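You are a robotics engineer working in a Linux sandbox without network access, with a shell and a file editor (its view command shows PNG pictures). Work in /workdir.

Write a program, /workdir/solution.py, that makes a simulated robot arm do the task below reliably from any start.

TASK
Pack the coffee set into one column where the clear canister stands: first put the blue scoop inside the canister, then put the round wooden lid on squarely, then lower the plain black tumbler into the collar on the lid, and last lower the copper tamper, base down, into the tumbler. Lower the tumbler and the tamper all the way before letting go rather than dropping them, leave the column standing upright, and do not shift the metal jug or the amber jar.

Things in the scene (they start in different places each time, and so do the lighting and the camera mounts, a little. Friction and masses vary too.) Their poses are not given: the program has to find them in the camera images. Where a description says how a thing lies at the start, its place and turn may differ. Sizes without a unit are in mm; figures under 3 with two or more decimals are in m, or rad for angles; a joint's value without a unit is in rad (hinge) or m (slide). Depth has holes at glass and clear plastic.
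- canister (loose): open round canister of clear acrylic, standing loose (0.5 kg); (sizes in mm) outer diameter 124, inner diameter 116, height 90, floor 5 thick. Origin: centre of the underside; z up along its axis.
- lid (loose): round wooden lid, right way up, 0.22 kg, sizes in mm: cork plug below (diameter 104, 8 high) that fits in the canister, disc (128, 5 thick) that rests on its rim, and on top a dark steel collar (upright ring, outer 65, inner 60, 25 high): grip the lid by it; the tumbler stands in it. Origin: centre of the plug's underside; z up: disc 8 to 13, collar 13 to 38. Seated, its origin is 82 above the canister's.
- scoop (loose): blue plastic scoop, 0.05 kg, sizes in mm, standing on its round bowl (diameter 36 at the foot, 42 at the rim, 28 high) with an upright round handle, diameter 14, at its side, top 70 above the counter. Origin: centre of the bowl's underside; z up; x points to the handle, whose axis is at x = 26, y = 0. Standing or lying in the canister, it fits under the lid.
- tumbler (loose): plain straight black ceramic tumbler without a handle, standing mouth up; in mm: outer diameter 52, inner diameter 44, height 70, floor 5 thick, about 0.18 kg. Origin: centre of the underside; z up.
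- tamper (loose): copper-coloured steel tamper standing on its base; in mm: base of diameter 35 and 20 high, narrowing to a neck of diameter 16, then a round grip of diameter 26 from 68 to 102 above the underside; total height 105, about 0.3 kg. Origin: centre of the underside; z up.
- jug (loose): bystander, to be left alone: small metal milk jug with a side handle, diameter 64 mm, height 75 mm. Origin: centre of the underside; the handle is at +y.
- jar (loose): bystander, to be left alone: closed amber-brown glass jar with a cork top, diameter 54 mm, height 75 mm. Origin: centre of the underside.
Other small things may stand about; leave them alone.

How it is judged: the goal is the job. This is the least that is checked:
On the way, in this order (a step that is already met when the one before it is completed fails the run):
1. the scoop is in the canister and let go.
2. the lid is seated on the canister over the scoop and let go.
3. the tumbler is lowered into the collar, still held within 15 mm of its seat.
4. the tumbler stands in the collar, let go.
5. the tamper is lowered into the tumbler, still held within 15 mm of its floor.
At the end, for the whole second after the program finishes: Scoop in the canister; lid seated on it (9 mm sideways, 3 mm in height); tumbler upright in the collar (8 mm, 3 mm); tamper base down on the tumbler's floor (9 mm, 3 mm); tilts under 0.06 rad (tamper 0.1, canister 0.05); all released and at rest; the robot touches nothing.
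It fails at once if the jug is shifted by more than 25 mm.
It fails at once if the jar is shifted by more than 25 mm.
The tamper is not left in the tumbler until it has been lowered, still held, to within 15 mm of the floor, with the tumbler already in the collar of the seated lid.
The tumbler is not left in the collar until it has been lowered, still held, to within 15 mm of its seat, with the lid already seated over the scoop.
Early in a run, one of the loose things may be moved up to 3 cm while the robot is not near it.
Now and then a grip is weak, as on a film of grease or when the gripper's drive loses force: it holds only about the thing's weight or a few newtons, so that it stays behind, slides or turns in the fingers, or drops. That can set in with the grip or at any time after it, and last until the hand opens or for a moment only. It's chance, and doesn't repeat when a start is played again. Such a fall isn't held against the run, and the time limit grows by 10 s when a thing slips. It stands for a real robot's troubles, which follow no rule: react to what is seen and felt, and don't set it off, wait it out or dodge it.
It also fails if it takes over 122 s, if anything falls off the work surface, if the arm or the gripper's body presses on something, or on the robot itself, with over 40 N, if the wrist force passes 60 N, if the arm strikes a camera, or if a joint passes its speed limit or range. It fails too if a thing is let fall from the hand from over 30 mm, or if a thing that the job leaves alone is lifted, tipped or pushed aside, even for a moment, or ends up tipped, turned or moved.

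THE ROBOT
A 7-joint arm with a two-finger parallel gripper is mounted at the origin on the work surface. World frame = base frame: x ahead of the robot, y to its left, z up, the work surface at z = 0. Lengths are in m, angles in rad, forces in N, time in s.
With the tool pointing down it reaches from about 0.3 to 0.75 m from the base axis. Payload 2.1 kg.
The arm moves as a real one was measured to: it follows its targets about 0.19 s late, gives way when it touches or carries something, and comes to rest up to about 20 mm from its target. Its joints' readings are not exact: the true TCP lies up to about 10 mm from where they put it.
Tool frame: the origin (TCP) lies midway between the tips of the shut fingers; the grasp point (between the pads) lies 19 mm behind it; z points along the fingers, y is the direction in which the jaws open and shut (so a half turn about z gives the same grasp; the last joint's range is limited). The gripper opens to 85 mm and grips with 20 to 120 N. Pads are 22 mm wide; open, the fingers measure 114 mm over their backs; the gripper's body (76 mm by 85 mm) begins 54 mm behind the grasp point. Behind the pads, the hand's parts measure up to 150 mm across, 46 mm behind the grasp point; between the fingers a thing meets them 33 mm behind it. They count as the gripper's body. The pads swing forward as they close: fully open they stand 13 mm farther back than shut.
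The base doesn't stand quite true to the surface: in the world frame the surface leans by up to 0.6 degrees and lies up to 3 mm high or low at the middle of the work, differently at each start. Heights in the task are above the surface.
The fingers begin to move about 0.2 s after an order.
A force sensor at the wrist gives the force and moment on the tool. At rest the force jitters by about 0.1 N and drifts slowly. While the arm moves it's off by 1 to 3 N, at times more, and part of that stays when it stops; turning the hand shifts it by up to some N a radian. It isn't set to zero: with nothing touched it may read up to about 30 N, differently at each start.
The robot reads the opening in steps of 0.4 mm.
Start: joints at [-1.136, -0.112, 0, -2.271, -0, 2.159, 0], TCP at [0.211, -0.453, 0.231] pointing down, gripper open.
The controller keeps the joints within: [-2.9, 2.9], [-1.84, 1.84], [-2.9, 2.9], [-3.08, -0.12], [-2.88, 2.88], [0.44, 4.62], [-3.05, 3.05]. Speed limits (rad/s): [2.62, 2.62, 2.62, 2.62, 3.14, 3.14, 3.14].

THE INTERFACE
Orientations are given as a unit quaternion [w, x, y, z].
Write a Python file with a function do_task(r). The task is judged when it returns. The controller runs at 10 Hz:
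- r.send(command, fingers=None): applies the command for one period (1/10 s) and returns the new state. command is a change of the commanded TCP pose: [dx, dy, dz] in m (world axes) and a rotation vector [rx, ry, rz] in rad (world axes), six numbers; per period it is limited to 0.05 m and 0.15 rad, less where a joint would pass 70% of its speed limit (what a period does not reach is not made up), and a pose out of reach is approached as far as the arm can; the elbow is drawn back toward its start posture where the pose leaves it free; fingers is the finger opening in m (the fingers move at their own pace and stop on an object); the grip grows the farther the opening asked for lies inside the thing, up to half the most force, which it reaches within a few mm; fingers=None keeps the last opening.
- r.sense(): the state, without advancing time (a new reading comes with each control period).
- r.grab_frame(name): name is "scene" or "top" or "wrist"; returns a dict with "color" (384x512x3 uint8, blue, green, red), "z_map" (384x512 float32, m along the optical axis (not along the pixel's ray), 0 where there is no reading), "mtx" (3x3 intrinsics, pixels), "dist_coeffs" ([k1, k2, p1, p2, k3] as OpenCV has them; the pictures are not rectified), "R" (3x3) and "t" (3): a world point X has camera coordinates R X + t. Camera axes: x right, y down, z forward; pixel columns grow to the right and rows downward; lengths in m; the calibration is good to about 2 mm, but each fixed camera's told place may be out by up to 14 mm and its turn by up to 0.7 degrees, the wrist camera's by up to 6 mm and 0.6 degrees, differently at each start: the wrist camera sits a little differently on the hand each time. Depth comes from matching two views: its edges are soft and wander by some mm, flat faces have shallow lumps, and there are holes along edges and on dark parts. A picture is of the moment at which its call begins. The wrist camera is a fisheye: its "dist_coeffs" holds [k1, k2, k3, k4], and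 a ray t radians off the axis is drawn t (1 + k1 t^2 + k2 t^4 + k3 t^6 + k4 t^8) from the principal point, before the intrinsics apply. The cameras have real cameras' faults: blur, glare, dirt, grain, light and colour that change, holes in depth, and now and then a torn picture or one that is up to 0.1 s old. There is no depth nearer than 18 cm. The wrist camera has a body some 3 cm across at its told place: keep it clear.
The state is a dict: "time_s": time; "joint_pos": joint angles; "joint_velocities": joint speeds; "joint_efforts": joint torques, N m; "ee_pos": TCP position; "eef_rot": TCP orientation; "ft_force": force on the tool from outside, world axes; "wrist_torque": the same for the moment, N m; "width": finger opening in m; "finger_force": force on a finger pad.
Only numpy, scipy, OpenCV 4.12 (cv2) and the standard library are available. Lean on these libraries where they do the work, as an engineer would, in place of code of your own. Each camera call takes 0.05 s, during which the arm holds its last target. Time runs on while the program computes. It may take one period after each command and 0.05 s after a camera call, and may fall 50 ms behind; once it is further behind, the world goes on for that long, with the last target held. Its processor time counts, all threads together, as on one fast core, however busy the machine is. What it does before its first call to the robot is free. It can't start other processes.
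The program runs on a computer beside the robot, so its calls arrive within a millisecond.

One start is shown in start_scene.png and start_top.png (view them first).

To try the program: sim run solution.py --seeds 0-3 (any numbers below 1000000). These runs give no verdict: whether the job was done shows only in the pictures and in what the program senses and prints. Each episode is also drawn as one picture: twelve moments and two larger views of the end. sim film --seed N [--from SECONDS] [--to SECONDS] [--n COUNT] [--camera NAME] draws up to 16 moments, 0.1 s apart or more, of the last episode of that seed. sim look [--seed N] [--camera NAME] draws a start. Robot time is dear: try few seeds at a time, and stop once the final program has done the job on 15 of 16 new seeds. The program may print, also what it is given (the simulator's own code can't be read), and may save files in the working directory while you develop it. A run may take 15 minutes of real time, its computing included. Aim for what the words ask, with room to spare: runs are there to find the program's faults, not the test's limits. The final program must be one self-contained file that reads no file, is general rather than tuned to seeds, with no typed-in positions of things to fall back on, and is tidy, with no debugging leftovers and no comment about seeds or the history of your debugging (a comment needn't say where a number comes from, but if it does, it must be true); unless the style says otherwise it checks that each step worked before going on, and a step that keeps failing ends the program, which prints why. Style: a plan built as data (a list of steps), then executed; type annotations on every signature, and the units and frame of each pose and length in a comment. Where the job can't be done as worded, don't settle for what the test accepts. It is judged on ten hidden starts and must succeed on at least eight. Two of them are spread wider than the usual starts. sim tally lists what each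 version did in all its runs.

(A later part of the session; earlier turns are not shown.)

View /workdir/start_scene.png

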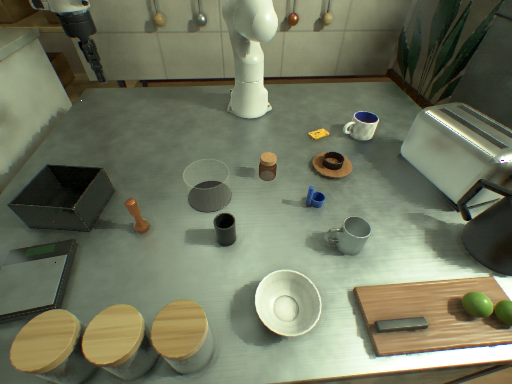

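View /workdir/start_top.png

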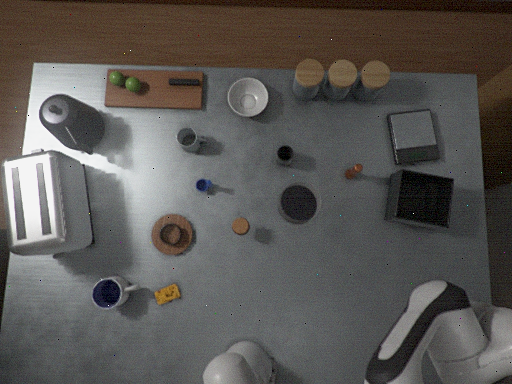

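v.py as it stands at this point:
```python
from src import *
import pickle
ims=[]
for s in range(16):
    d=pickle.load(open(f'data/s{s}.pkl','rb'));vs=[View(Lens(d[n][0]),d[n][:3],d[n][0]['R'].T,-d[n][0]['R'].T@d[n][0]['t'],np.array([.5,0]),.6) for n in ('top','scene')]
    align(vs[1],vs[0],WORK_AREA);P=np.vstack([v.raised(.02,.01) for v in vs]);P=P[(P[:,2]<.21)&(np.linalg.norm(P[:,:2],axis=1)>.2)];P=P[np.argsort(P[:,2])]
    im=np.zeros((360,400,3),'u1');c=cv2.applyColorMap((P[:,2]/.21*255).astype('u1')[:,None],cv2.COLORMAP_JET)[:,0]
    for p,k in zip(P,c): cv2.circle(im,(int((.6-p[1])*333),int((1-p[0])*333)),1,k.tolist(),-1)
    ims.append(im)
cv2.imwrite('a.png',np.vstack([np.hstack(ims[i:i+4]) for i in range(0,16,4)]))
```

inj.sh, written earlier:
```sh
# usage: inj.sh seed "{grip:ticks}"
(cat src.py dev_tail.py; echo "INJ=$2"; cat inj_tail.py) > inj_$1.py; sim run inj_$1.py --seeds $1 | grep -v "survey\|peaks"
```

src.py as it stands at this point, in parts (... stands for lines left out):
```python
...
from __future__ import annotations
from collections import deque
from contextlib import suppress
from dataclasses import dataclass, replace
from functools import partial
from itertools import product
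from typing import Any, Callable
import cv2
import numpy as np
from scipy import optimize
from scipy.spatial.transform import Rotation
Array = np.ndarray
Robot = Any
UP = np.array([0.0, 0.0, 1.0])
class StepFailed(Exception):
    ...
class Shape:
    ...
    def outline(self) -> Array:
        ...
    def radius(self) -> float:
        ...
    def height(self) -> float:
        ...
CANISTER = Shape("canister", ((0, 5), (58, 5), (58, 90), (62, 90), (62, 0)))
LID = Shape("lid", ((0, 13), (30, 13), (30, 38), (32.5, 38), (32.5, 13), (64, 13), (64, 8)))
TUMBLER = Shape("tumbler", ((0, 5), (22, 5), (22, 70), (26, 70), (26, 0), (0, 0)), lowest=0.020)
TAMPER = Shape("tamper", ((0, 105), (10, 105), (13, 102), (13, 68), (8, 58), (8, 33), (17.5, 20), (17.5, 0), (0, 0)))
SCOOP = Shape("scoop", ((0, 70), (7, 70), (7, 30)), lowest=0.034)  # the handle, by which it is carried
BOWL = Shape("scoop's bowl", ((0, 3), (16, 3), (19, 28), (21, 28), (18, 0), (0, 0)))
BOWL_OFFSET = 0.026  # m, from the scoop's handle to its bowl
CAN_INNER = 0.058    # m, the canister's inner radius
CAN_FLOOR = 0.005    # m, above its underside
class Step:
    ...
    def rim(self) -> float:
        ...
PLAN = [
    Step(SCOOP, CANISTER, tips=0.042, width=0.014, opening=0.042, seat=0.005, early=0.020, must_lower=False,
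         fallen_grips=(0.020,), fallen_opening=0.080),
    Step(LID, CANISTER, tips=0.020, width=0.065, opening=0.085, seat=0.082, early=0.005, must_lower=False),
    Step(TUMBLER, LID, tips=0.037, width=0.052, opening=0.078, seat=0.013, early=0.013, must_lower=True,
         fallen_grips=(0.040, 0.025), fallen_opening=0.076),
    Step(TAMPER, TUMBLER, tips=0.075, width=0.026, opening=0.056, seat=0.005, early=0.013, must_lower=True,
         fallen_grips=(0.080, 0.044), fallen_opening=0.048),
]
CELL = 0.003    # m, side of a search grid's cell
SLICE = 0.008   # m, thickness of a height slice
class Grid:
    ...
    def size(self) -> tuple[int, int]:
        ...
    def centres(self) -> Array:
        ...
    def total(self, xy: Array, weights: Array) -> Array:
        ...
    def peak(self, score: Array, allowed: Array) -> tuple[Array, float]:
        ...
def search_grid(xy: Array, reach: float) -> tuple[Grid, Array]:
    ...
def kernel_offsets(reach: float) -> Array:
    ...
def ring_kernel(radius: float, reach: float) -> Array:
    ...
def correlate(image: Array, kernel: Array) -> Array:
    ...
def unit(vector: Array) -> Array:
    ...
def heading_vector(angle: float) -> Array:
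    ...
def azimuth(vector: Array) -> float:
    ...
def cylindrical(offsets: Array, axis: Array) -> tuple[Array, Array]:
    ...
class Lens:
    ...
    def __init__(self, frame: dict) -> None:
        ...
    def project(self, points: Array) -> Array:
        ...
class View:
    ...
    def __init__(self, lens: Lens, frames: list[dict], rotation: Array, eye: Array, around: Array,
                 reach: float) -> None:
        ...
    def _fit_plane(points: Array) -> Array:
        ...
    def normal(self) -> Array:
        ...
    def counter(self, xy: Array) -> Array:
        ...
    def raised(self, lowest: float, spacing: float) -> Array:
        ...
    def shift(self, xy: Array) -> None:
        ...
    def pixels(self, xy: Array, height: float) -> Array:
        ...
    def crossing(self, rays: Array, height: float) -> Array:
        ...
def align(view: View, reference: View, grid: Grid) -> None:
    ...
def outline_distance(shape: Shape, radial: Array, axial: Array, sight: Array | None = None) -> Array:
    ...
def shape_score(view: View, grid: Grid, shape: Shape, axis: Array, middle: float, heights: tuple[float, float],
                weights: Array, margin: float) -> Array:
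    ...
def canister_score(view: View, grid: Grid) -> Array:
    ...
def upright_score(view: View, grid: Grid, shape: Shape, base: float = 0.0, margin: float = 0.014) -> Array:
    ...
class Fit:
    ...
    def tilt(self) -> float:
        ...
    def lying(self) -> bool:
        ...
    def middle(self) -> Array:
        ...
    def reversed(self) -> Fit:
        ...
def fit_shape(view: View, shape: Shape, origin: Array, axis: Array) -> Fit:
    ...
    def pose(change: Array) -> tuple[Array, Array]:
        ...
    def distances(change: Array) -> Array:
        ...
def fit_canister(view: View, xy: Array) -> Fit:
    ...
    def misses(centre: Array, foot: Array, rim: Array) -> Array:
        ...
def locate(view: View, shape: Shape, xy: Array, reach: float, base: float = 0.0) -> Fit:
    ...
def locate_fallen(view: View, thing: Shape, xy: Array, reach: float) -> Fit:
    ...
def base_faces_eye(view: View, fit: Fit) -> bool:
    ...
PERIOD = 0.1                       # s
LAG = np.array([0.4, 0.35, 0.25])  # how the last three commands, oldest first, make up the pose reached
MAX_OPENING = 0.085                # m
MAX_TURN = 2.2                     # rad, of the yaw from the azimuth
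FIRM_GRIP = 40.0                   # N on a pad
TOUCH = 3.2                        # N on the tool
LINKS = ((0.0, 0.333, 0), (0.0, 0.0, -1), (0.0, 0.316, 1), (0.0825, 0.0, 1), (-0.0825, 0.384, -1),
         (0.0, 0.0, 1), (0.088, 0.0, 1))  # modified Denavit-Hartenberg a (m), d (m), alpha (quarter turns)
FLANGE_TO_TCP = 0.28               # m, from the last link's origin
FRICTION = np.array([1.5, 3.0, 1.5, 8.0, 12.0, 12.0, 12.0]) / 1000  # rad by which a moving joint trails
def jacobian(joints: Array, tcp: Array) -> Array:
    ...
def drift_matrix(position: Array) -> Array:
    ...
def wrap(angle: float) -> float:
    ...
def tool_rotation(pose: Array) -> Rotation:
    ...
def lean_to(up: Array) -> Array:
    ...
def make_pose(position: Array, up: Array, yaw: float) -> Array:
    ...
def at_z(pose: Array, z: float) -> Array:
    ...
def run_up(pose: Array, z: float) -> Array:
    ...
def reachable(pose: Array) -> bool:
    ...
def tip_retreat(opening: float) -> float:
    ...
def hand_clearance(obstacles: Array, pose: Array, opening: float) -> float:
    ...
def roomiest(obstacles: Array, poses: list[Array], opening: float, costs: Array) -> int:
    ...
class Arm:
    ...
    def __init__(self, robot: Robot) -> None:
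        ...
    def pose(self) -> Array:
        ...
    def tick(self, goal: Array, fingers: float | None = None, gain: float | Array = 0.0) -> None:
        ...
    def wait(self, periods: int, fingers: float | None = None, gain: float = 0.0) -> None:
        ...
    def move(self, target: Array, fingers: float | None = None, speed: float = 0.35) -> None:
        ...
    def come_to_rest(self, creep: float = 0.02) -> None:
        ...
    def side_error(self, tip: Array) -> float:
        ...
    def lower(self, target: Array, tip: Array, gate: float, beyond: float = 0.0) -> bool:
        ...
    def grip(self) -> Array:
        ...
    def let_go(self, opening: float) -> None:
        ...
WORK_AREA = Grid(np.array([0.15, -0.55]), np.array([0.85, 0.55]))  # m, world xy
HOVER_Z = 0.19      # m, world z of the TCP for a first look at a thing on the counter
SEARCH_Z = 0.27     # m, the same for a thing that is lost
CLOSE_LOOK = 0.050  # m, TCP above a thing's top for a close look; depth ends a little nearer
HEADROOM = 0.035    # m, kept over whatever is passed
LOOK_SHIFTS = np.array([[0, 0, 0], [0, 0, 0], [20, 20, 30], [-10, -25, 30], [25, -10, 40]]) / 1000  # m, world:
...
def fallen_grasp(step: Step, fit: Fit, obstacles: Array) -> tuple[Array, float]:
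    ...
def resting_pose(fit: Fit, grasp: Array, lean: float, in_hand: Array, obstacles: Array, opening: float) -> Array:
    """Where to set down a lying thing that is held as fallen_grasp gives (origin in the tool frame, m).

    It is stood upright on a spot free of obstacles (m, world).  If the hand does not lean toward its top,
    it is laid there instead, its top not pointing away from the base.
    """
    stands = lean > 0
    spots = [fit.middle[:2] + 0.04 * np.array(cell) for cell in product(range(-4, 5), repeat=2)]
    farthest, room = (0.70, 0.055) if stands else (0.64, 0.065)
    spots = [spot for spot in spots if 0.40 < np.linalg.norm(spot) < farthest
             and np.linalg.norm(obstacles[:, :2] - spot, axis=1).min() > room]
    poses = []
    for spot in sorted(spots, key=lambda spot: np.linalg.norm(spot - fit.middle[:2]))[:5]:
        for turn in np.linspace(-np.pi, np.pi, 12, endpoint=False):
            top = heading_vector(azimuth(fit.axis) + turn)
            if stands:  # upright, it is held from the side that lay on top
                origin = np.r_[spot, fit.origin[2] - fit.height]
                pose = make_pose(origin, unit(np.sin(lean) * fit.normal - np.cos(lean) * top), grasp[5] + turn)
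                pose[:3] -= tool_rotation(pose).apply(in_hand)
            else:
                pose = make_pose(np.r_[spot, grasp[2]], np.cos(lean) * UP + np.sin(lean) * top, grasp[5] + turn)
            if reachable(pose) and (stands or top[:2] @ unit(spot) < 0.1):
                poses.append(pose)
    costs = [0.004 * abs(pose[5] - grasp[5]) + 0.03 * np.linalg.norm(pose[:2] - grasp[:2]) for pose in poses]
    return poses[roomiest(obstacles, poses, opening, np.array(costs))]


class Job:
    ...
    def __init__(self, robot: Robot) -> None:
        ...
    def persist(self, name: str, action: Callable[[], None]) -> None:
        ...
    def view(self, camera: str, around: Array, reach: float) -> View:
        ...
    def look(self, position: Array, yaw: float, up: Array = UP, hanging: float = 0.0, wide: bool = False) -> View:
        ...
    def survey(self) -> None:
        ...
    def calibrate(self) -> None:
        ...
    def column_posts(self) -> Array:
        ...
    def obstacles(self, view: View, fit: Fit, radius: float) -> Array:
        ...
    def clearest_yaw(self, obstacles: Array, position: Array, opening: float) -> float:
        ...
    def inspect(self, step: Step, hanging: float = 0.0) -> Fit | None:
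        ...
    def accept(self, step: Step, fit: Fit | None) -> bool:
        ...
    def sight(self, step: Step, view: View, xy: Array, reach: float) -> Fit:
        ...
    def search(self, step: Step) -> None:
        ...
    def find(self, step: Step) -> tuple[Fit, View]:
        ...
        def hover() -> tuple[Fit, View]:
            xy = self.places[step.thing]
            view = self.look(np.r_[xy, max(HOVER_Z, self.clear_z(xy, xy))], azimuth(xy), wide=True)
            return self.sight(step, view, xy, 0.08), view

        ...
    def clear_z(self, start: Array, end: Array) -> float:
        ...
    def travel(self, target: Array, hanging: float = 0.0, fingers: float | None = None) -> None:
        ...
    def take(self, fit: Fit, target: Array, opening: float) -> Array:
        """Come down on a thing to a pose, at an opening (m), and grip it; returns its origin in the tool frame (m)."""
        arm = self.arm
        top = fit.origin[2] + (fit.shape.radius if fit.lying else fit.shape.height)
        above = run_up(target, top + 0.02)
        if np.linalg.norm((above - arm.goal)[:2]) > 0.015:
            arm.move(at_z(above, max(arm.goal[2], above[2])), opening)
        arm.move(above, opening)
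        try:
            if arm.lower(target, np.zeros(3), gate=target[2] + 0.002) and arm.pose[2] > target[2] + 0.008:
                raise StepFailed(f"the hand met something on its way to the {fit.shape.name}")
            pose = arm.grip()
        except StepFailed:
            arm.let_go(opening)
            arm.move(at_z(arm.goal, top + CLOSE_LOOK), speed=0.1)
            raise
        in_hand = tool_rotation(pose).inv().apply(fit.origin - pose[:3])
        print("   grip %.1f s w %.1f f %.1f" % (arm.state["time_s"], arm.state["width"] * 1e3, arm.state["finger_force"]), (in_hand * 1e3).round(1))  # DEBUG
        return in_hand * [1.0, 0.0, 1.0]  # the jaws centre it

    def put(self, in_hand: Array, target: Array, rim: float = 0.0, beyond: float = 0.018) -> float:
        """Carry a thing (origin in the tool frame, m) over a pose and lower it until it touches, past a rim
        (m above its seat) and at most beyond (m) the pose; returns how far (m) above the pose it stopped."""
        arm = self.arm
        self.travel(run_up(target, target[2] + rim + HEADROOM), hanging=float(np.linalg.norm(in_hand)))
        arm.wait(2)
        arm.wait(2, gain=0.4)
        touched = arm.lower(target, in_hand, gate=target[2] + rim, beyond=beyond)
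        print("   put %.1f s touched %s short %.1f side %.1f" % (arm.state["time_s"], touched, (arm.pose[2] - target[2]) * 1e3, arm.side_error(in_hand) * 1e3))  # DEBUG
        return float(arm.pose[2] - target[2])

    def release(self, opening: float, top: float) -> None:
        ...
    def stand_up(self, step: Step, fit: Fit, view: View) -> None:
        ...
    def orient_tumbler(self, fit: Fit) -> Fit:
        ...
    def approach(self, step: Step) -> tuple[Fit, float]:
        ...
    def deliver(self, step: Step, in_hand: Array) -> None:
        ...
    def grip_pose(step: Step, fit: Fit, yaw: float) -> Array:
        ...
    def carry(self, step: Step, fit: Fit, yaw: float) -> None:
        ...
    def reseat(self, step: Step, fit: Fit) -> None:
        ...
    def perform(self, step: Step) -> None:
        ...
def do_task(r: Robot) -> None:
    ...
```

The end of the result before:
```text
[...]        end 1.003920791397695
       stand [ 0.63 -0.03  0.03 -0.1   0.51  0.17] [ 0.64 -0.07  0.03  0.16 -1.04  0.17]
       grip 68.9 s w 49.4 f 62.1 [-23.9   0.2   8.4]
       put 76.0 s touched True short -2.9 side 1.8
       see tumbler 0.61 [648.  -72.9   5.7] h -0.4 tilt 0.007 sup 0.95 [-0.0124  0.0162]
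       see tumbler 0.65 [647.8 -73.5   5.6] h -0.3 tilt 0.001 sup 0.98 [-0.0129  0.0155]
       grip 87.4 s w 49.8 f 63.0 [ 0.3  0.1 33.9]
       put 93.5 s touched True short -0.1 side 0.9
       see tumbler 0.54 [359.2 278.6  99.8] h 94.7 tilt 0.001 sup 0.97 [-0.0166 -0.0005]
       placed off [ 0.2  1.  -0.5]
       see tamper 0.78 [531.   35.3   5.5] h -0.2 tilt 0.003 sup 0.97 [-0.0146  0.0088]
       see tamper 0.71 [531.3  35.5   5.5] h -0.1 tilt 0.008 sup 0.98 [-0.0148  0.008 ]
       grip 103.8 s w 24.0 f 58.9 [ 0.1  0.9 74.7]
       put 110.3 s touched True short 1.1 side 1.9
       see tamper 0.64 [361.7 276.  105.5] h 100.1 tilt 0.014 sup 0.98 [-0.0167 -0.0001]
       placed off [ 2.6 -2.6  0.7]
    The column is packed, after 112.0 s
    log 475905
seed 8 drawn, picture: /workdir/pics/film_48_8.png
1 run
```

```bash
cd /workdir; grep room o1.txt | head -5; grep -v "# DEBUG" src.py > solution.py; awk 'length>120{print FILENAME": "FNR": "length}' solution.py; wc -l solution.py; python3 -m pyflakes solution.py 2>&1 | head; grep -n "touched\|LOG\|FRAMES" solution.py
```

View /workdir/pics/film_49_16.png

```text
       room 18 of 45
       room 36 of 1
       room 0 of 0
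    24.0 s, scoop to canister: there is no pose within reach that leaves room for the hand
       room 20 of 1
1116 solution.py
solution.py:976:9: local variable 'touched' is assigned to but never used
976:        touched = arm.lower(target, in_hand, gate=target[2] + rim, beyond=beyond)
```

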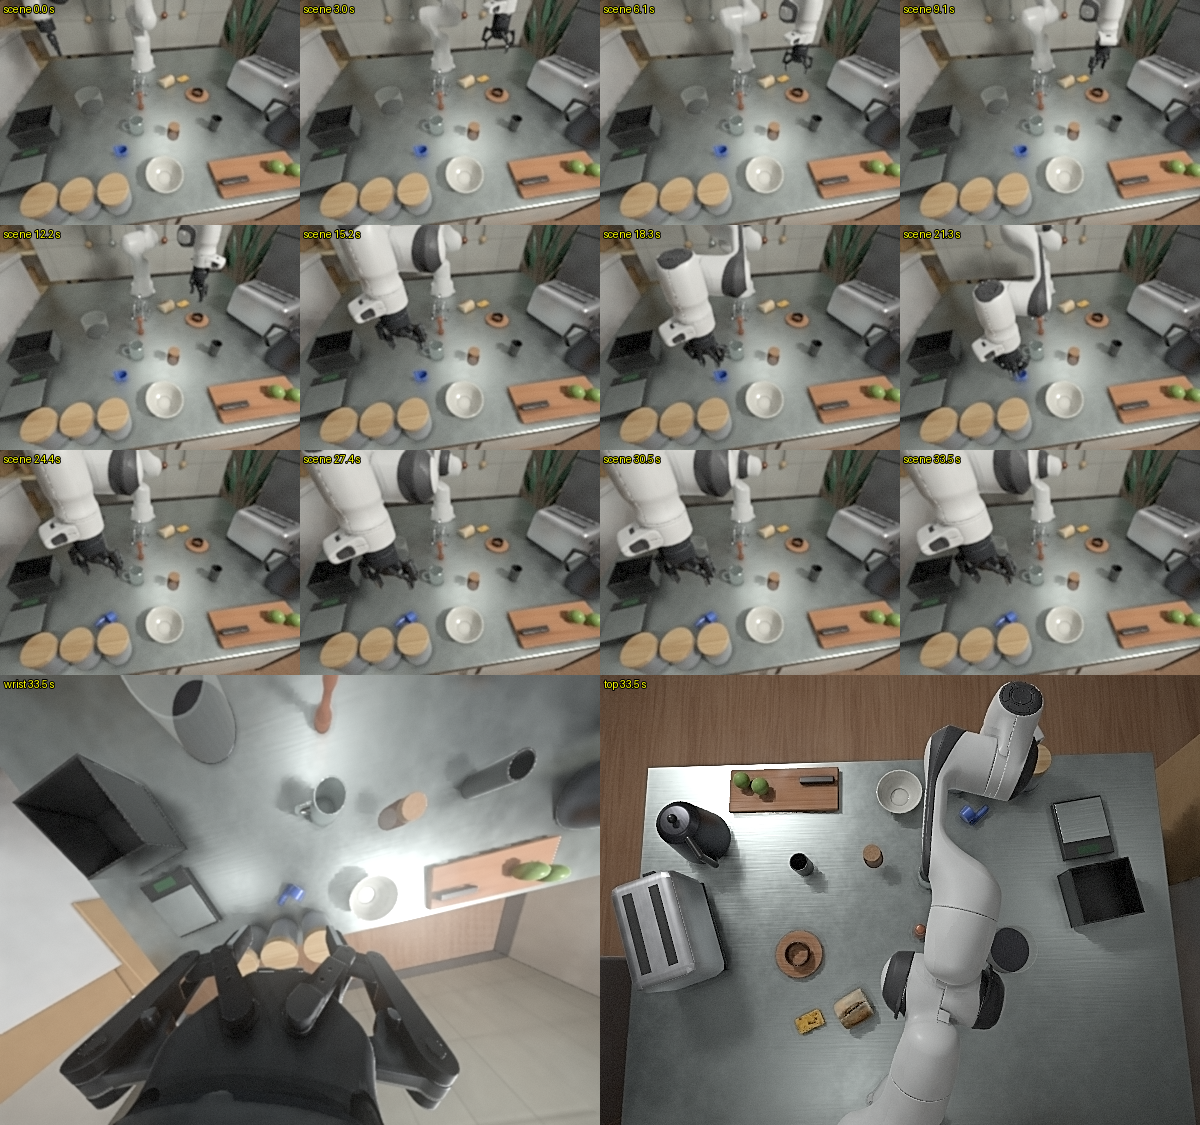

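```bash
cd /workdir; python3 - <<'E'
s=open('src.py').read()
def rep(a,b):
    global s
    assert s.count(a)==1,(s.count(a),a)
    s=s.replace(a,b)
rep("product(range(-4, 5), repeat=2)","product(range(-6, 7), repeat=2)")
rep('''            view = self.look(np.r_[xy, max(HOVER_Z, self.clear_z(xy, xy))], azimuth(xy), wide=True)''','''            over = unit(xy) * min(np.linalg.norm(xy), 0.75)
            view = self.look(np.r_[over, max(HOVER_Z, self.clear_z(over, over))], azimuth(xy), wide=True)''')
rep("touched = arm.lower(target, in_hand, gate=target[2] + rim","arm.lower(target, in_hand, gate=target[2] + rim")
rep('touched %s short','short'); rep('arm.state["time_s"], touched,','arm.state["time_s"],')
open('src.py','w').write(s)
E
bash inj.sh 16 "{1:12}" | grep -v "see lid 0.[789].* h -0\|area" | cut -c1-150; grep -v "# DEBUG" src.py > solution.py; sed -n '470,$p' solution.py
```

```text
seed 16: ran (44.07 s, 2.47 s of it while the program computed)
  printed:
       calib [-1.9 -4.8 -2.  -0.8 -6.8 29.9] 0.13
       see scoop 0.85 [ 719.5 -186.5   12.1] h -0.1 tilt 0.011 sup 0.97 [-0.01    0.0245]
       room 17 of 45
       see scoop 0.82 [ 720.1 -187.    12.2] h -0.1 tilt 0.009 sup 0.98 [-0.0113  0.0237]
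       grip 21.1 s w 11.8 f 58.4 [ 0.7 -0.3 41.8]
       INJECT 21.5667
    22.4 s, scoop to canister: it slipped out of the fingers
       see scoop 0.39 [ 737.2 -158.2   32.3] h 20.9 tilt 1.363 sup 0.80 [-0.0109  0.0244]
       fallen scoop 1.04 [(array([ 777., -197.,   32.]), array([ 0.74, -0.67,  0.12]), 0.78), (array([ 777., -197.,   32.]), array([ 0.73, -0.67,  0.1
    The scoop has toppled; standing it up
       room 33 of 1
       room 143 of 10
       stand [ 0.78 -0.2   0.03 -0.36 -0.38 -0.74] [ 0.58 -0.28  0.03 -0.3   0.27 -2.31]
       grip 28.4 s w 36.9 f 59.9 [-18.5   0.4 -10.3]
       put 34.5 s short 0.4 side 1.0
       see scoop 0.38 [ 594.2 -225.1   32.5] h 21.7 tilt 1.319 sup 0.67 [-0.0078  0.0241]
       fallen scoop 0.96 [(array([ 586., -267.,   31.]), array([-0.68, -0.72,  0.13]), 0.72), (array([ 582., -266.,   32.]), array([-0.26, -0.96,  0.0
    The scoop has toppled; standing it up
       room 55 of 8
       room 0 of 25
    38.9 s, scoop to canister: there is no pose within reach that leaves room for the hand
       see scoop 0.37 [ 612.2 -214.8   26.3] h 15.2 tilt 1.264 sup 0.77 [-0.0087  0.0238]
       fallen scoop 0.96 [(array([ 586., -268.,   32.]), array([-0.68, -0.73,  0.1 ]), 0.69), (array([ 588., -266.,   31.]), array([-0.69, -0.72,  0.1
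    The scoop has toppled; standing it up
       room 55 of 8
       room 0 of 24
    40.1 s, scoop to canister: there is no pose within reach that leaves room for the hand
       see scoop 0.37 [ 586.2 -237.6   11.4] h 0.7 tilt 0.688 sup 0.33 [-0.0066  0.0247]
       fallen scoop 0.93 [(array([ 587., -267.,   31.]), array([-0.66, -0.74,  0.12]), 0.73), (array([ 587., -267.,   31.]), array([-0.66, -0.74,  0.1
    The scoop has toppled; standing it up
       room 56 of 8
       room 0 of 26
    41.4 s, scoop to canister: there is no pose within reach that leaves room for the hand
       see scoop 0.38 [ 539.4 -240.1   13.9] h 3.2 tilt 1.032 sup 0.64 [-0.0077  0.0247]
       fallen scoop 0.95 [(array([ 587., -267.,   31.]), array([-0.67, -0.73,  0.13]), 0.71), (array([ 587., -267.,   31.]), array([-0.67, -0.73,  0.1
    The scoop has toppled; standing it up
       room 55 of 8
       room 0 of 25
    42.7 s, scoop to canister: there is no pose within reach that leaves room for the hand
    Stopped: scoop to canister failed 5 times
    log 12395
seed 16 drawn, picture: /workdir/pics/film_50_16.png
1 run
PERIOD = 0.1                       # s
LAG = np.array([0.4, 0.35, 0.25])  # how the last three commands, oldest first, make up the pose reached
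MAX_OPENING = 0.085                # m
MAX_TURN = 2.2                     # rad, of the yaw from the azimuth
FIRM_GRIP = 40.0                   # N on a pad
TOUCH = 3.2                        # N on the tool
LINKS = ((0.0, 0.333, 0), (0.0, 0.0, -1), (0.0, 0.316, 1), (0.0825, 0.0, 1), (-0.0825, 0.384, -1),
         (0.0, 0.0, 1), (0.088, 0.0, 1))  # modified Denavit-Hartenberg a (m), d (m), alpha (quarter turns)
FLANGE_TO_TCP = 0.28               # m, from the last link's origin
FRICTION = np.array([1.5, 3.0, 1.5, 8.0, 12.0, 12.0, 12.0]) / 1000  # rad by which a moving joint trails


def jacobian(joints: Array, tcp: Array) -> Array:
    """World motion of the TCP (m, rad) per radian of each joint; tcp in m, world."""
    turns = Rotation.from_euler("XZ", np.c_[np.array(LINKS)[:, 2] * np.pi / 2, joints]).as_matrix()
    rotation, origin, columns = np.eye(3), np.zeros(3), []
    for (a, d, _), turn in zip(LINKS, turns):
        origin = origin + rotation @ (np.array([a, 0.0, 0.0]) + d * turn[:, 2])
        rotation = rotation @ turn
        columns.append(np.r_[np.cross(rotation[:, 2], tcp - origin), rotation[:, 2]])
    return np.array(columns).T


def drift_matrix(position: Array) -> Array:
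    """World error (m) of a TCP reading (m, world) per unit of radial and of tangential drift with height."""
    outward = heading_vector(azimuth(position))
    return np.c_[outward, np.cross(UP, outward)] * (position[2] - 0.15)


def wrap(angle: float) -> float:
    """The same direction (rad) between -pi and pi."""
    return (angle + np.pi) % (2 * np.pi) - np.pi


def tool_rotation(pose: Array) -> Rotation:
    """Tool frame to world."""
    return Rotation.from_rotvec([pose[3], pose[4], 0.0]) * Rotation.from_euler("ZX", [pose[5], np.pi])


def lean_to(up: Array) -> Array:
    """The lean (rad) that points the tool against a world unit vector."""
    return np.cross(UP, up)[:2] / np.sinc(np.arccos(np.clip(up[2], -1, 1)) / np.pi)


def make_pose(position: Array, up: Array, yaw: float) -> Array:
    """The pose at a world position (m), pointing against the world unit vector up, at a yaw (rad)."""
    return np.r_[position, lean_to(up), azimuth(position) + wrap(yaw - azimuth(position))]


def at_z(pose: Array, z: float) -> Array:
    """The same pose at another world z (m)."""
    return np.r_[pose[:2], z, pose[3:]]


def run_up(pose: Array, z: float) -> Array:
    """Where to start, at world z (m), a descent to a pose: a little farther from the base, so that the
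    elbow only closes on the way and does not stick in reversing."""
    return at_z(pose, z) + np.r_[unit(pose[:2]) * 0.008, np.zeros(4)]


def reachable(pose: Array) -> bool:
    """Whether a pose leaves the wrist and the last joint well within their ranges."""
    wrist = pose[:3] - tool_rotation(pose).apply(UP) * FLANGE_TO_TCP
    return bool(np.linalg.norm(wrist[:2]) > 0.33 and np.linalg.norm(wrist - UP * LINKS[0][1]) < 0.77
                and abs(pose[5] - azimuth(wrist)) < MAX_TURN)


def tip_retreat(opening: float) -> float:
    """How far (m) the finger tips stand behind the TCP at an opening (m)."""
    return 0.013 * (opening / MAX_OPENING) ** 2.3


def hand_clearance(obstacles: Array, pose: Array, opening: float) -> float:
    """Least distance (m) from the hand and its wake to obstacle points (m, world), at an opening (m)."""
    finger = opening / 2 + 0.015
    tips = tip_retreat(opening)
    boxes = np.array([  # m, tool frame: middle in x, half size in x, half size in y, start behind the TCP
        [0.0, 0.012, finger, tips],                      # pads
        [0.0, 0.018, finger + 0.012, tips + 0.028],      # fingers
        [0.0, 0.020, min(finger + 0.030, 0.075), 0.050],  # knuckles
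        [0.0, 0.040, 0.045, 0.070],                      # body
        [-0.05, 0.045, 0.035, 0.120],                    # camera
        [0.0, 0.060, 0.060, 0.150]])                     # wrist
    local = ((obstacles - pose[:3]) @ tool_rotation(pose).as_matrix())[:, None, :]
    gaps = np.stack([np.abs(local[..., 0] - boxes[:, 0]) - boxes[:, 1], np.abs(local[..., 1]) - boxes[:, 2],
                     local[..., 2] + boxes[:, 3]])
    return float(np.linalg.norm(np.maximum(gaps, 0), axis=0).min(initial=1.0))


def roomiest(obstacles: Array, poses: list[Array], opening: float, costs: Array) -> int:
    """Index of the pose with most room for the hand at an opening (m), less its cost (m)."""
    room = np.array([hand_clearance(obstacles, pose, opening) for pose in poses])
    if room.max(initial=0.0) < 0.002:
        raise StepFailed("there is no pose within reach that leaves room for the hand")
    return int(np.argmax(np.where(room < 0.002, -np.inf, np.minimum(room, 0.022) - costs)))


class Arm:
    """Closed-loop motion: each command allows for the joints' friction and the sag observed."""

    def __init__(self, robot: Robot) -> None:
        self.robot = robot
        self.state = robot.sense()
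        self.drift = np.zeros(2)                 # m per m of rise, radial and tangential, that the readings miss
        self.goal = np.r_[np.zeros(5), azimuth(self.state["ee_pos"])]
        self.goal = self.pose                    # where the tool should be
        self.offset = np.zeros(6)                # pose asked for, less pose reached
        self.asked = deque([self.goal] * 3, 3)   # the last goals with that offset
        self.lead = np.zeros(7)                  # rad, each joint's allowance for friction
        self.command = self.goal                 # the controller's target: all of these together
        self.held_width: float | None = None     # m, while a thing is carried

    @property
    def pose(self) -> Array:
        """The measured pose."""
        rotation = Rotation.from_quat(self.state["eef_rot"], scalar_first=True)
        lean = lean_to(-rotation.apply(UP))
        x_axis = (Rotation.from_rotvec(np.r_[lean, 0.0]).inv() * rotation).apply([1.0, 0.0, 0.0])
        position = self.state["ee_pos"] + drift_matrix(self.state["ee_pos"]) @ self.drift
        return np.r_[position, lean, self.goal[5] + wrap(azimuth(x_axis) - self.goal[5])]

    def tick(self, goal: Array, fingers: float | None = None, gain: float | Array = 0.0) -> None:
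        """One period toward a pose, with an opening (m); gain is how fast the offset is learnt."""
        idle = round((self.robot.sense()["time_s"] - self.state["time_s"]) / PERIOD)
        self.asked.extend([self.asked[-1]] * min(idle, 3))
        motion = jacobian(self.state["joint_pos"], self.state["ee_pos"])
        self.lead = np.clip(self.lead + 4 * np.linalg.pinv(motion) @ (goal - self.goal), -FRICTION, FRICTION)
        asked = goal + self.offset
        command = asked + motion @ self.lead
        turn = (tool_rotation(command) * tool_rotation(self.command).inv()).as_rotvec()
        self.state = self.robot.send(np.r_[command[:3] - self.command[:3], turn], fingers)
        self.goal, self.command = goal, command
        self.offset = self.offset + gain * (LAG @ np.array(self.asked) - self.pose - self.offset)
        self.asked.append(asked)
        if self.held_width is not None and self.state["width"] < max(self.held_width - 0.007, 0.003):
            self.held_width = None
            raise StepFailed("it slipped out of the fingers")

    def wait(self, periods: int, fingers: float | None = None, gain: float = 0.0) -> None:
        for _ in range(periods):
            self.tick(self.goal, fingers, gain)

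    def move(self, target: Array, fingers: float | None = None, speed: float = 0.35) -> None:
        """Go smoothly in a straight line to a pose, at a mean speed of at most speed (m/s)."""
        start, change = self.goal, target - self.goal
        distance, lean, turn = np.linalg.norm(change[:3]), np.linalg.norm(change[3:5]), abs(change[5])
        duration = max(distance / speed, np.sqrt(distance / 0.22), np.hypot(lean / 0.65, turn / 0.9), 0.2)
        periods = int(np.ceil(duration / PERIOD))
        for part in np.arange(1, periods + 1) / periods:
            self.tick(start + change * part ** 2 * (3 - 2 * part), fingers)

    def come_to_rest(self, creep: float = 0.02) -> None:
        """Wait until the arm is near its goal with no joint faster than creep (rad/s)."""
        self.wait(3)
        for _ in range(15):
            astray = np.linalg.norm((self.pose - self.goal)[:3]) > 0.018
            if not astray and np.abs(self.state["joint_velocities"]).max() < creep:
                return
            self.wait(1, gain=0.4 * astray)

    def side_error(self, tip: Array) -> float:
        """Horizontal distance (m) of a tool-frame point (m) from where the goal would have it."""
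        actual, wanted = (pose[:3] + tool_rotation(pose).apply(tip) for pose in (self.pose, self.goal))
        return float(np.linalg.norm((actual - wanted)[:2]))

    def lower(self, target: Array, tip: Array, gate: float, beyond: float = 0.0) -> bool:
        """Go down to a pose and up to beyond (m) farther; True if something stopped the hand.

        Just above world z gate (m) the TCP only creeps while the tool-frame point tip (m) is off line.
        """
        start = self.goal
        forces, pressed, on_line, z = [], 0, 0, start[2]
        while z > target[2] - beyond:
            on_line = on_line + 1 if self.side_error(tip) < 0.0016 else 0
            if 0 < z - gate < 0.010 and on_line < 2:
                speed = 0.005
            else:
                speed = 0.025 if -0.012 < z - gate < 0.020 or z - target[2] < 0.016 else 0.06
            z = max(z - speed * PERIOD, target[2] - beyond)
            aside = np.clip((z - gate - 0.010) / max(start[2] - gate - 0.010, 0.005), 0, 1) * (start - target)
            forces.append(self.state["ft_force"][2])
            free, before = np.median(forces[:8]), self.pose[2]
            gain = np.array([0.6, 0.6, 0.3, 0.6, 0.6, 0.6]) * (forces[-1] - free < TOUCH / 2)
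            self.tick(at_z(target + aside, z), gain=gain)
            push = self.state["ft_force"][2] - free
            pressed = pressed + 1 if push > TOUCH else 0
            if push > 3 * TOUCH or pressed >= 4 or (pressed and speed > 0.02 and before - self.pose[2] < 0.001):
                self.goal = at_z(self.goal, self.pose[2])
                return True
        return False

    def grip(self) -> Array:
        """Close on a thing and ease it off its support; returns the pose at which the fingers met it.

        If the grip gives, the thing is put back.
        """
        self.wait(2, 0.0, gain=0.3)
        closing = self.pose
        for _ in range(10):
            before = self.state["width"]
            self.wait(1)
            if self.state["finger_force"] < 1.0:
                closing = self.pose
            if abs(before - self.state["width"]) < 0.0005 and self.state["finger_force"] > FIRM_GRIP:
                break
        if self.state["width"] < 0.005:
            raise StepFailed("the fingers closed on nothing")
        rest = self.goal
        for rise in (0.002, 0.005, 0.009, 0.013, 0.017):
            if self.state["finger_force"] < FIRM_GRIP:
                self.move(rest)
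                self.wait(1)
                raise StepFailed("the grip is weak")
            self.tick(at_z(rest, rest[2] + rise))
        self.held_width = self.state["width"]
        return closing

    def let_go(self, opening: float) -> None:
        """Open the fingers to an opening (m)."""
        self.held_width = None
        self.wait(5, opening)


# ---------------------------------------------------------------- the job

WORK_AREA = Grid(np.array([0.15, -0.55]), np.array([0.85, 0.55]))  # m, world xy
HOVER_Z = 0.19      # m, world z of the TCP for a first look at a thing on the counter
SEARCH_Z = 0.27     # m, the same for a thing that is lost
CLOSE_LOOK = 0.050  # m, TCP above a thing's top for a close look; depth ends a little nearer
HEADROOM = 0.035    # m, kept over whatever is passed
LOOK_SHIFTS = np.array([[0, 0, 0], [0, 0, 0], [20, 20, 30], [-10, -25, 30], [25, -10, 40]]) / 1000  # m, world:
# one for each attempt at a step, so that a view spoilt by glare or dirt is not simply taken again
< truncated lines 278-415 >
...ISTER], height] + radius * circle for radius, height in tops])

    def obstacles(self, view: View, fit: Fit, radius: float) -> Array:
        """World points (m) that the hand must avoid near a thing, less those within radius (m) of its axis."""
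        known = np.vstack([self.skyline[self.skyline[:, 2] > 0.14], self.column_posts()])
        tops = np.vstack([view.raised(0.010, 0.005), known])
        tops = tops[np.linalg.norm(tops[:, :2] - fit.origin[:2], axis=1) < 0.28]
        tops[:, 2] += view.counter(tops[:, :2])
        radial, axial = cylindrical(tops - fit.middle, fit.axis)
        own = (radial < radius) & ((np.abs(axial) < fit.shape.height / 2 + 0.006) | (not fit.lying))
        return tops[~own]

    def clearest_yaw(self, obstacles: Array, position: Array, opening: float) -> float:
        """The yaw (rad) with most room for the upright hand at a TCP world position (m) and opening (m)."""
        turns = np.linspace(-MAX_TURN, MAX_TURN, 45)
        poses = [make_pose(position, UP, azimuth(position) + turn) for turn in turns]
        near = obstacles[np.linalg.norm(obstacles[:, :2] - position[:2], axis=1) < 0.13]
        return float(poses[roomiest(near, poses, opening, 0.003 * np.abs(turns))][5])

    def inspect(self, step: Step, hanging: float = 0.0) -> Fit | None:
        """Look at the column: returns the step's thing if it is there, and else measures the column's top anew.

        For a scoop in the canister, the canister is returned.  hanging is as for travel.
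        """
        xy = self.places[CANISTER]
        if step.thing is SCOOP:
            z = self.clear_z(xy, xy) + max(hanging, 0.025)
            view = self.look(np.r_[xy + unit(xy) * (0.04 if hanging else 0.015), z], azimuth(xy), hanging=hanging)
            fit = self.column[CANISTER] = locate(view, CANISTER, xy, 0.08)
            self.places[CANISTER] = fit.origin[:2]
            self.column_yaw = self.clearest_yaw(self.obstacles(view, fit, CANISTER.radius + 0.008),
                                                fit.origin + UP * step.tips, step.opening)
            inside = np.linalg.norm(view.points[:, :2] - fit.origin[:2], axis=1) < CAN_INNER
            filled = view.areas[inside & (view.heights > 0.012) & (view.heights < 0.082)].sum()
            return fit if filled > 3e-4 else None
        below = self.column[step.onto]
        view = self.look(below.origin + UP * (step.seat + step.thing.height + CLOSE_LOOK), self.column_yaw,
                         below.normal)
        with suppress(StepFailed):
            showing = replace(step.thing, lowest=step.rim + 0.002)
            return locate(view, showing, below.origin[:2], 0.05, below.height + step.seat)
        self.column[step.onto] = locate(view, below.shape, below.origin[:2], 0.06, below.height)
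        self.places[CANISTER] = self.column[step.onto].origin[:2]
        return None

    def accept(self, step: Step, fit: Fit | None) -> bool:
        """Whether what inspect saw completes the step; if so, it is noted as part of the column."""
        if fit is None or (step.must_lower and step.thing not in self.lowered):
            return False
        if step.thing is not SCOOP:
            below = self.column[step.onto]
            # Only the tamper's grip shows above the tumbler: too little to judge its tilt closely.
            if abs(fit.height - below.height - step.seat) > 0.003 or fit.tilt > (0.1 if step.thing is TAMPER else 0.04):
                return False
            self.column[step.thing] = fit
        return True

    def sight(self, step: Step, view: View, xy: Array, reach: float) -> Fit:
        """The step's thing on the counter, standing or lying, within reach (m) of world xy."""
        try:
            fit = locate(view, step.thing, xy, reach)
        except StepFailed:
            if not step.fallen_grips:
                raise
            fit = locate_fallen(view, step.thing, xy, reach)
        self.places[step.thing] = fit.middle[:2]
        return fit

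    def search(self, step: Step) -> None:
        """Look all round the place where the step's thing was last known to be."""
        xy = self.places[step.thing]
        above = np.r_[unit(xy) * np.clip(np.linalg.norm(xy) + 0.05, 0.4, 0.68), SEARCH_Z]
        for turn in (0.0, 2.0, -2.0):
            with suppress(StepFailed):
                self.sight(step, self.look(above, azimuth(xy) + turn, wide=True), xy, 0.3)
                return
        raise StepFailed(f"the {step.thing.name} is not to be found")

    def find(self, step: Step) -> tuple[Fit, View]:
        """Hover over the step's thing on the counter and see how it stands or lies."""
        def hover() -> tuple[Fit, View]:
            xy = self.places[step.thing]
            over = unit(xy) * min(np.linalg.norm(xy), 0.75)
            view = self.look(np.r_[over, max(HOVER_Z, self.clear_z(over, over))], azimuth(xy), wide=True)
            return self.sight(step, view, xy, 0.08), view

        with suppress(StepFailed):
            return hover()
        self.search(step)
        return hover()

    # ---- handling

    def clear_z(self, start: Array, end: Array) -> float:
        """World z (m) above which the hand may go straight between two world xy (m)."""
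        posts = np.vstack([self.skyline, self.column_posts()])
        run = end - start
        part = np.clip((posts[:, :2] - start) @ run / (run @ run + 1e-9), 0, 1)
        aside = np.linalg.norm(posts[:, :2] - start - part[:, None] * run, axis=1)
        return float(posts[aside < 0.09, 2].max(initial=0.05) + HEADROOM)

    def travel(self, target: Array, hanging: float = 0.0, fingers: float | None = None) -> None:
        """Go to a pose over all that is on the way; hanging (m) is how far a load reaches below the TCP."""
        start = self.arm.goal
        if hanging or np.linalg.norm(target[:2] - start[:2]) > 0.02 or abs(target[5] - start[5]) > 0.3:
            z = self.clear_z(start[:2], target[:2]) + hanging
            if z > start[2] + 0.005:
                self.arm.move(at_z(start, z))
            if z > target[2] + 0.005:
                self.arm.move(at_z(target, z), fingers)
        self.arm.move(target, fingers)

    def take(self, fit: Fit, target: Array, opening: float) -> Array:
        """Come down on a thing to a pose, at an opening (m), and grip it; returns its origin in the tool frame (m)."""
        arm = self.arm
        top = fit.origin[2] + (fit.shape.radius if fit.lying else fit.shape.height)
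        above = run_up(target, top + 0.02)
        if np.linalg.norm((above - arm.goal)[:2]) > 0.015:
            arm.move(at_z(above, max(arm.goal[2], above[2])), opening)
        arm.move(above, opening)
        try:
            if arm.lower(target, np.zeros(3), gate=target[2] + 0.002) and arm.pose[2] > target[2] + 0.008:
                raise StepFailed(f"the hand met something on its way to the {fit.shape.name}")
            pose = arm.grip()
        except StepFailed:
            arm.let_go(opening)
            arm.move(at_z(arm.goal, top + CLOSE_LOOK), speed=0.1)
            raise
        in_hand = tool_rotation(pose).inv().apply(fit.origin - pose[:3])
        return in_hand * [1.0, 0.0, 1.0]  # the jaws centre it

    def put(self, in_hand: Array, target: Array, rim: float = 0.0, beyond: float = 0.018) -> float:
        """Carry a thing (origin in the tool frame, m) over a pose and lower it until it touches, past a rim
        (m above its seat) and at most beyond (m) the pose; returns how far (m) above the pose it stopped."""
        arm = self.arm
        self.travel(run_up(target, target[2] + rim + HEADROOM), hanging=float(np.linalg.norm(in_hand)))
        arm.wait(2)
        arm.wait(2, gain=0.4)
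        arm.lower(target, in_hand, gate=target[2] + rim, beyond=beyond)
        return float(arm.pose[2] - target[2])

    def release(self, opening: float, top: float) -> None:
        """Let go to an opening (m), and rise clear of a top at world z (m)."""
        self.arm.let_go(opening)
        self.arm.move(at_z(self.arm.goal, max(top + CLOSE_LOOK, self.arm.goal[2])), speed=0.15)

    def stand_up(self, step: Step, fit: Fit, view: View) -> None:
        """Grip a fallen thing with the hand leaning over its top, swing it upright and set it down.

        Where the hand cannot lean, the thing is only laid down again at a better place and heading.
        """
        if step.thing is SCOOP:  # its handle lies between the fingers too
            obstacles = self.obstacles(view, replace(fit, shape=SCOOP), BOWL_OFFSET + 0.011)
        else:
            obstacles = self.obstacles(view, fit, fit.shape.radius + 0.006)
        obstacles = np.vstack([obstacles * [1, 1, part] for part in (1.0, 0.66, 0.33)])
        if step.thing is TUMBLER:
            fit = self.orient_tumbler(fit)
        opening = step.fallen_opening
        grasp, lean = fallen_grasp(step, fit, obstacles)
        in_hand = tool_rotation(grasp).inv().apply(fit.origin - grasp[:3])
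        rest = resting_pose(fit, grasp, lean, in_hand, obstacles, opening)
        z = max(HOVER_Z, self.clear_z(grasp[:2], rest[:2]) + fit.shape.height)
        self.travel(at_z(grasp, HOVER_Z), fingers=opening)
        self.take(fit, grasp, opening)
        self.arm.move(at_z(grasp, z))
        self.places[step.thing] = rest[:2]
        self.arm.move(at_z(rest, z))
        self.put(in_hand, rest, beyond=0.030)
        self.release(opening, step.thing.height + 0.02)

    def orient_tumbler(self, fit: Fit) -> Fit:
        """Look at one end of the lying tumbler, to have the fit's origin at its base."""
        if fit.axis[:2] @ fit.middle[:2] < 0:
            fit = fit.reversed()
        xy = fit.origin[:2] - 0.11 * fit.axis[:2] + 0.075 * unit(fit.origin[:2])  # the camera is behind the TCP
        view = self.look(np.r_[xy, HOVER_Z + 0.01], azimuth(xy))
        seen = locate_fallen(view, TUMBLER, fit.middle[:2], 0.04)
        if seen.axis @ fit.axis < 0:
            seen = seen.reversed()
        return seen if base_faces_eye(view, seen) else seen.reversed()

    def approach(self, step: Step) -> tuple[Fit, float]:
        """Get a close look at the step's thing, standing; returns its pose and the yaw (rad) to take it at."""
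        fit, view = self.find(step)
        for _ in range(2):
            if fit.lying:
                print(f"The {step.thing.name} has toppled; standing it up")
                self.stand_up(step, fit, view)
                fit, view = self.find(step)
        if fit.lying:
            raise StepFailed(f"the {step.thing.name} does not stay standing")
        yaw = self.clearest_yaw(self.obstacles(view, fit, step.thing.radius + 0.008),
                                fit.origin + UP * (step.tips - tip_retreat(step.width)), step.opening)
        ahead = 0.012 * heading_vector(yaw)  # keeps the thing out of the fingers' shadow in depth
        position = fit.origin + fit.normal * (step.thing.height + CLOSE_LOOK) + ahead + self.look_shift
        self.arm.move(make_pose(position, fit.normal, yaw), step.opening)
        self.arm.come_to_rest()
        return locate(self.view("wrist", fit.origin[:2], 0.22), step.thing, fit.origin[:2], 0.04, fit.height), yaw

    def deliver(self, step: Step, in_hand: Array) -> None:
        """Lower the held thing (origin in the tool frame, m) onto its seat and let go."""
        if step.thing is SCOOP:
            self.inspect(step, hanging=float(in_hand[2]))
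        below = self.column[step.onto]
        target = make_pose(below.origin + below.normal * step.seat, below.normal, self.column_yaw)
        target[:3] -= tool_rotation(target).apply(in_hand)
        target[:2] += below.normal[:2] * step.rim / 2
        short = self.put(in_hand, target, step.rim)
        if short > max(step.rim - 0.003, step.early):  # it came down on the rim
            short = self.put(in_hand, target, step.rim)
        if short > step.early:
            raise StepFailed(f"it stopped short of its seat in the {step.onto.name}")
        self.lowered.add(step.thing)
        self.release(step.opening, below.origin[2] + max(step.seat + step.thing.height, step.onto.height))

    @staticmethod
    def grip_pose(step: Step, fit: Fit, yaw: float) -> Array:
        """The pose at which to hold a standing thing, at a yaw (rad)."""
        up = fit.axis if fit.tilt > 0.06 else fit.normal
        return make_pose(fit.origin + up * (step.tips - tip_retreat(step.width)), up, yaw)

    def carry(self, step: Step, fit: Fit, yaw: float) -> None:
        """Take the thing at a yaw (rad) and deliver it; if that fails with it still in hand, put it back."""
        arm, source = self.arm, self.grip_pose(step, fit, yaw)
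        in_hand = self.take(fit, source, step.opening)
        try:
            self.deliver(step, in_hand)
        except StepFailed:
            if np.linalg.norm(arm.pose[:2] - source[:2]) > 0.02:
                self.strayed.add(step.thing)
            if arm.held_width is None:
                xy = self.places[step.thing] = arm.pose[:2]
                arm.move(at_z(arm.goal, max(arm.goal[2], self.clear_z(xy, xy))))
            else:
                self.put(in_hand, source)
                self.release(step.opening, fit.origin[2] + step.thing.height)
            raise

    def reseat(self, step: Step, fit: Fit) -> None:
        """Ease up a thing that slipped into its place by itself, and lower it there by hand."""
        source = self.grip_pose(step, fit, self.column_yaw)
        in_hand = self.take(fit, source, step.opening)
        self.arm.wait(3)
        self.arm.lower(source, in_hand, gate=source[2] - 0.02, beyond=0.018)
        self.lowered.add(step.thing)
        self.release(step.opening, fit.origin[2] + step.thing.height)

    def perform(self, step: Step) -> None:
        """Take the step's thing from wherever it is, put it in place and check it."""
        fit = self.inspect(step) if step.thing in self.strayed else None
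        if self.accept(step, fit):
            return
        self.lowered.discard(step.thing)
        if fit is None:
            self.strayed.discard(step.thing)
            self.carry(step, *self.approach(step))
        elif step.must_lower:
            self.reseat(step, fit)
        else:
            self.carry(step, fit, self.column_yaw)
        self.strayed.add(step.thing)
        self.places[step.thing] = self.places[CANISTER]
        if not self.accept(step, self.inspect(step)):
            raise StepFailed(f"it is not properly in the {step.onto.name}")


def do_task(r: Robot) -> None:
    cv2.setNumThreads(1)
    job = Job(r)
    actions = [("survey", job.survey), ("camera calibration", job.calibrate)]
    actions += [(f"{step.thing.name} to {step.onto.name}", partial(job.perform, step)) for step in PLAN]
    try:
        for name, action in actions:
            job.persist(name, action)
    except StepFailed as why:
        print(f"Stopped: {why}")
    else:
        print(f"The column is packed, after {r.sense()['time_s']:.1f} s")
```

```bash
cd /workdir; cat > v.py <<'E'
import src
from src import *
import pickle
np.set_printoptions(suppress=True,precision=3,linewidth=160)
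L,F=pickle.load(open('data/run_12395.pkl','rb'))
def mk(e,reach=.35):
    fs=[dict(g,z_map=g['z_map'].astype('f4')/1e4) for g in e[2]];f=fs[1];return View(Lens(f),fs,f['R'].T,-f['R'].T@f['t'],e[3],reach)
v=mk(F[-4]);fit=locate_fallen(v,SCOOP,np.array([.586,-.267]),.08)
J=Job.__new__(Job);J.skyline=np.zeros((0,3));J.column={};J.places={CANISTER:np.array([.42,-.26])}
J.places[CANISTER]=locate(v,CANISTER,np.array([.45,-.28]),.12).origin[:2]
o=J.obstacles(v,replace(fit,shape=SCOOP),.037);print(fit.origin,fit.axis,fit.height)
d=np.linalg.norm(o[:,:2]-fit.middle[:2],axis=1);print(np.sort(d)[:5])
o=np.vstack([o*[1,1,p] for p in (1,.66,.33)])
g,l=fallen_grasp(PLAN[0],fit,o);print(g,l)
def rm(ob,poses,op,c):
    for p in poses: print(p,round(hand_clearance(ob,p,op),3))
    return 0
src.roomiest=rm
resting_pose(fit,g,l,tool_rotation(g).inv().apply(fit.origin-g[:3]),o,.08)
im=np.zeros((600,600,3),'u1')
for p in o[:len(o)//3]: cv2.circle(im,(int(300-(p[1]+.267)*1000),int(300-(p[0]-.586)*1000)),1,(255,int(min(p[2],.12)*2000),0),-1)
cv2.imwrite('a.png',im)
E
python3 v.py
```

View /workdir/a.png

```text
   fallen scoop 0.97 [(array([ 584., -269.,   32.]), array([-0.26, -0.97,  0.01]), 0.53), (array([ 588., -270.,   31.]), array([-0.68, -0.73,  0.12]), 0.73), (array([ 588., -270.,   31.]), array([-0.68, -0.72,  0.12]), 0.72)]
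   see canister 0.57 [ 387.9 -301.    10. ] h 0.0 tilt 0.000 sup 0.86 [-0.013  0.024]
[ 0.598 -0.26   0.03 ] [-0.677 -0.725  0.125] 0.017898830024222476
[0.019 0.105 0.105 0.105 0.106]
   room 28 of 8
[ 0.584 -0.275  0.028  0.273 -0.286  0.82 ] 0.52
[ 0.591 -0.307  0.031  0.756 -0.727 -2.322] 0.0
[ 0.587 -0.314  0.031 -1.031  0.228  1.343] 0.0
[ 0.589 -0.313  0.031 -1.011 -0.311  1.867] 0.0
[ 0.592 -0.309  0.031  0.291 -1.011 -2.846] 0.0
[ 0.551 -0.307  0.031  0.756 -0.727 -2.322] 0.0
[ 0.549 -0.307  0.031  1.016 -0.247 -1.798] 0.0
[ 0.546 -0.313  0.031 -0.78   0.707  0.82 ] 0.009
[ 0.547 -0.314  0.031 -1.031  0.228  1.343] 0.0
[ 0.549 -0.313  0.031 -1.011 -0.311  1.867] 0.008
[ 0.552 -0.309  0.031  0.291 -1.011 -2.846] 0.0
[ 0.551 -0.227  0.031  0.756 -0.727 -2.322] 0.0
[ 0.549 -0.227  0.031  1.016 -0.247 -1.798] 0.0
[ 0.546 -0.233  0.031 -0.78   0.707  0.82 ] 0.0
[ 0.547 -0.234  0.031 -1.031  0.228  1.343] 0.0
[ 0.549 -0.233  0.031 -1.011 -0.311  1.867] 0.0
[ 0.552 -0.229  0.031  0.291 -1.011 -2.846] 0.0
[ 0.511 -0.267  0.031  0.756 -0.727 -2.322] 0.0
[ 0.509 -0.267  0.031  1.016 -0.247 -1.798] 0.0
[ 0.506 -0.273  0.031 -0.78   0.707  0.82 ] 0.0
[ 0.507 -0.274  0.031 -1.031  0.228  1.343] 0.0
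[ 0.509 -0.273  0.031 -1.011 -0.311  1.867] 0.0
[ 0.512 -0.269  0.031  0.291 -1.011 -2.846] 0.0
[ 0.591 -0.347  0.031  0.756 -0.727 -2.322] 0.0
[ 0.587 -0.354  0.031 -1.031  0.228  1.343] 0.001
[ 0.589 -0.353  0.031 -1.011 -0.311  1.867] 0.001
[ 0.592 -0.349  0.031  0.291 -1.011 -2.846] 0.0
```

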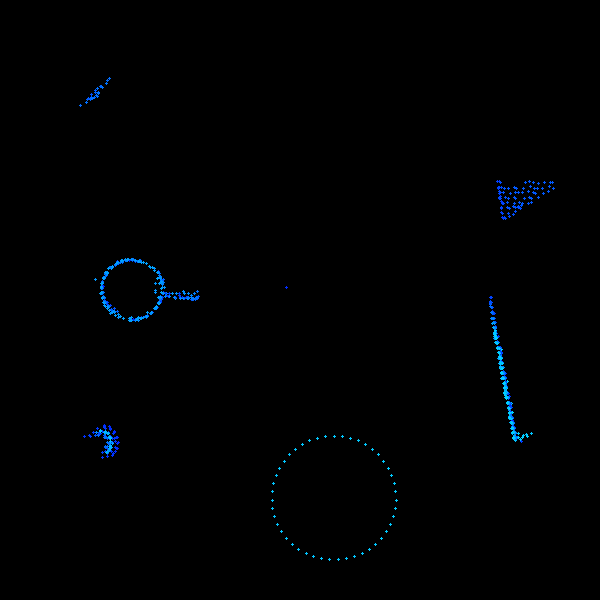

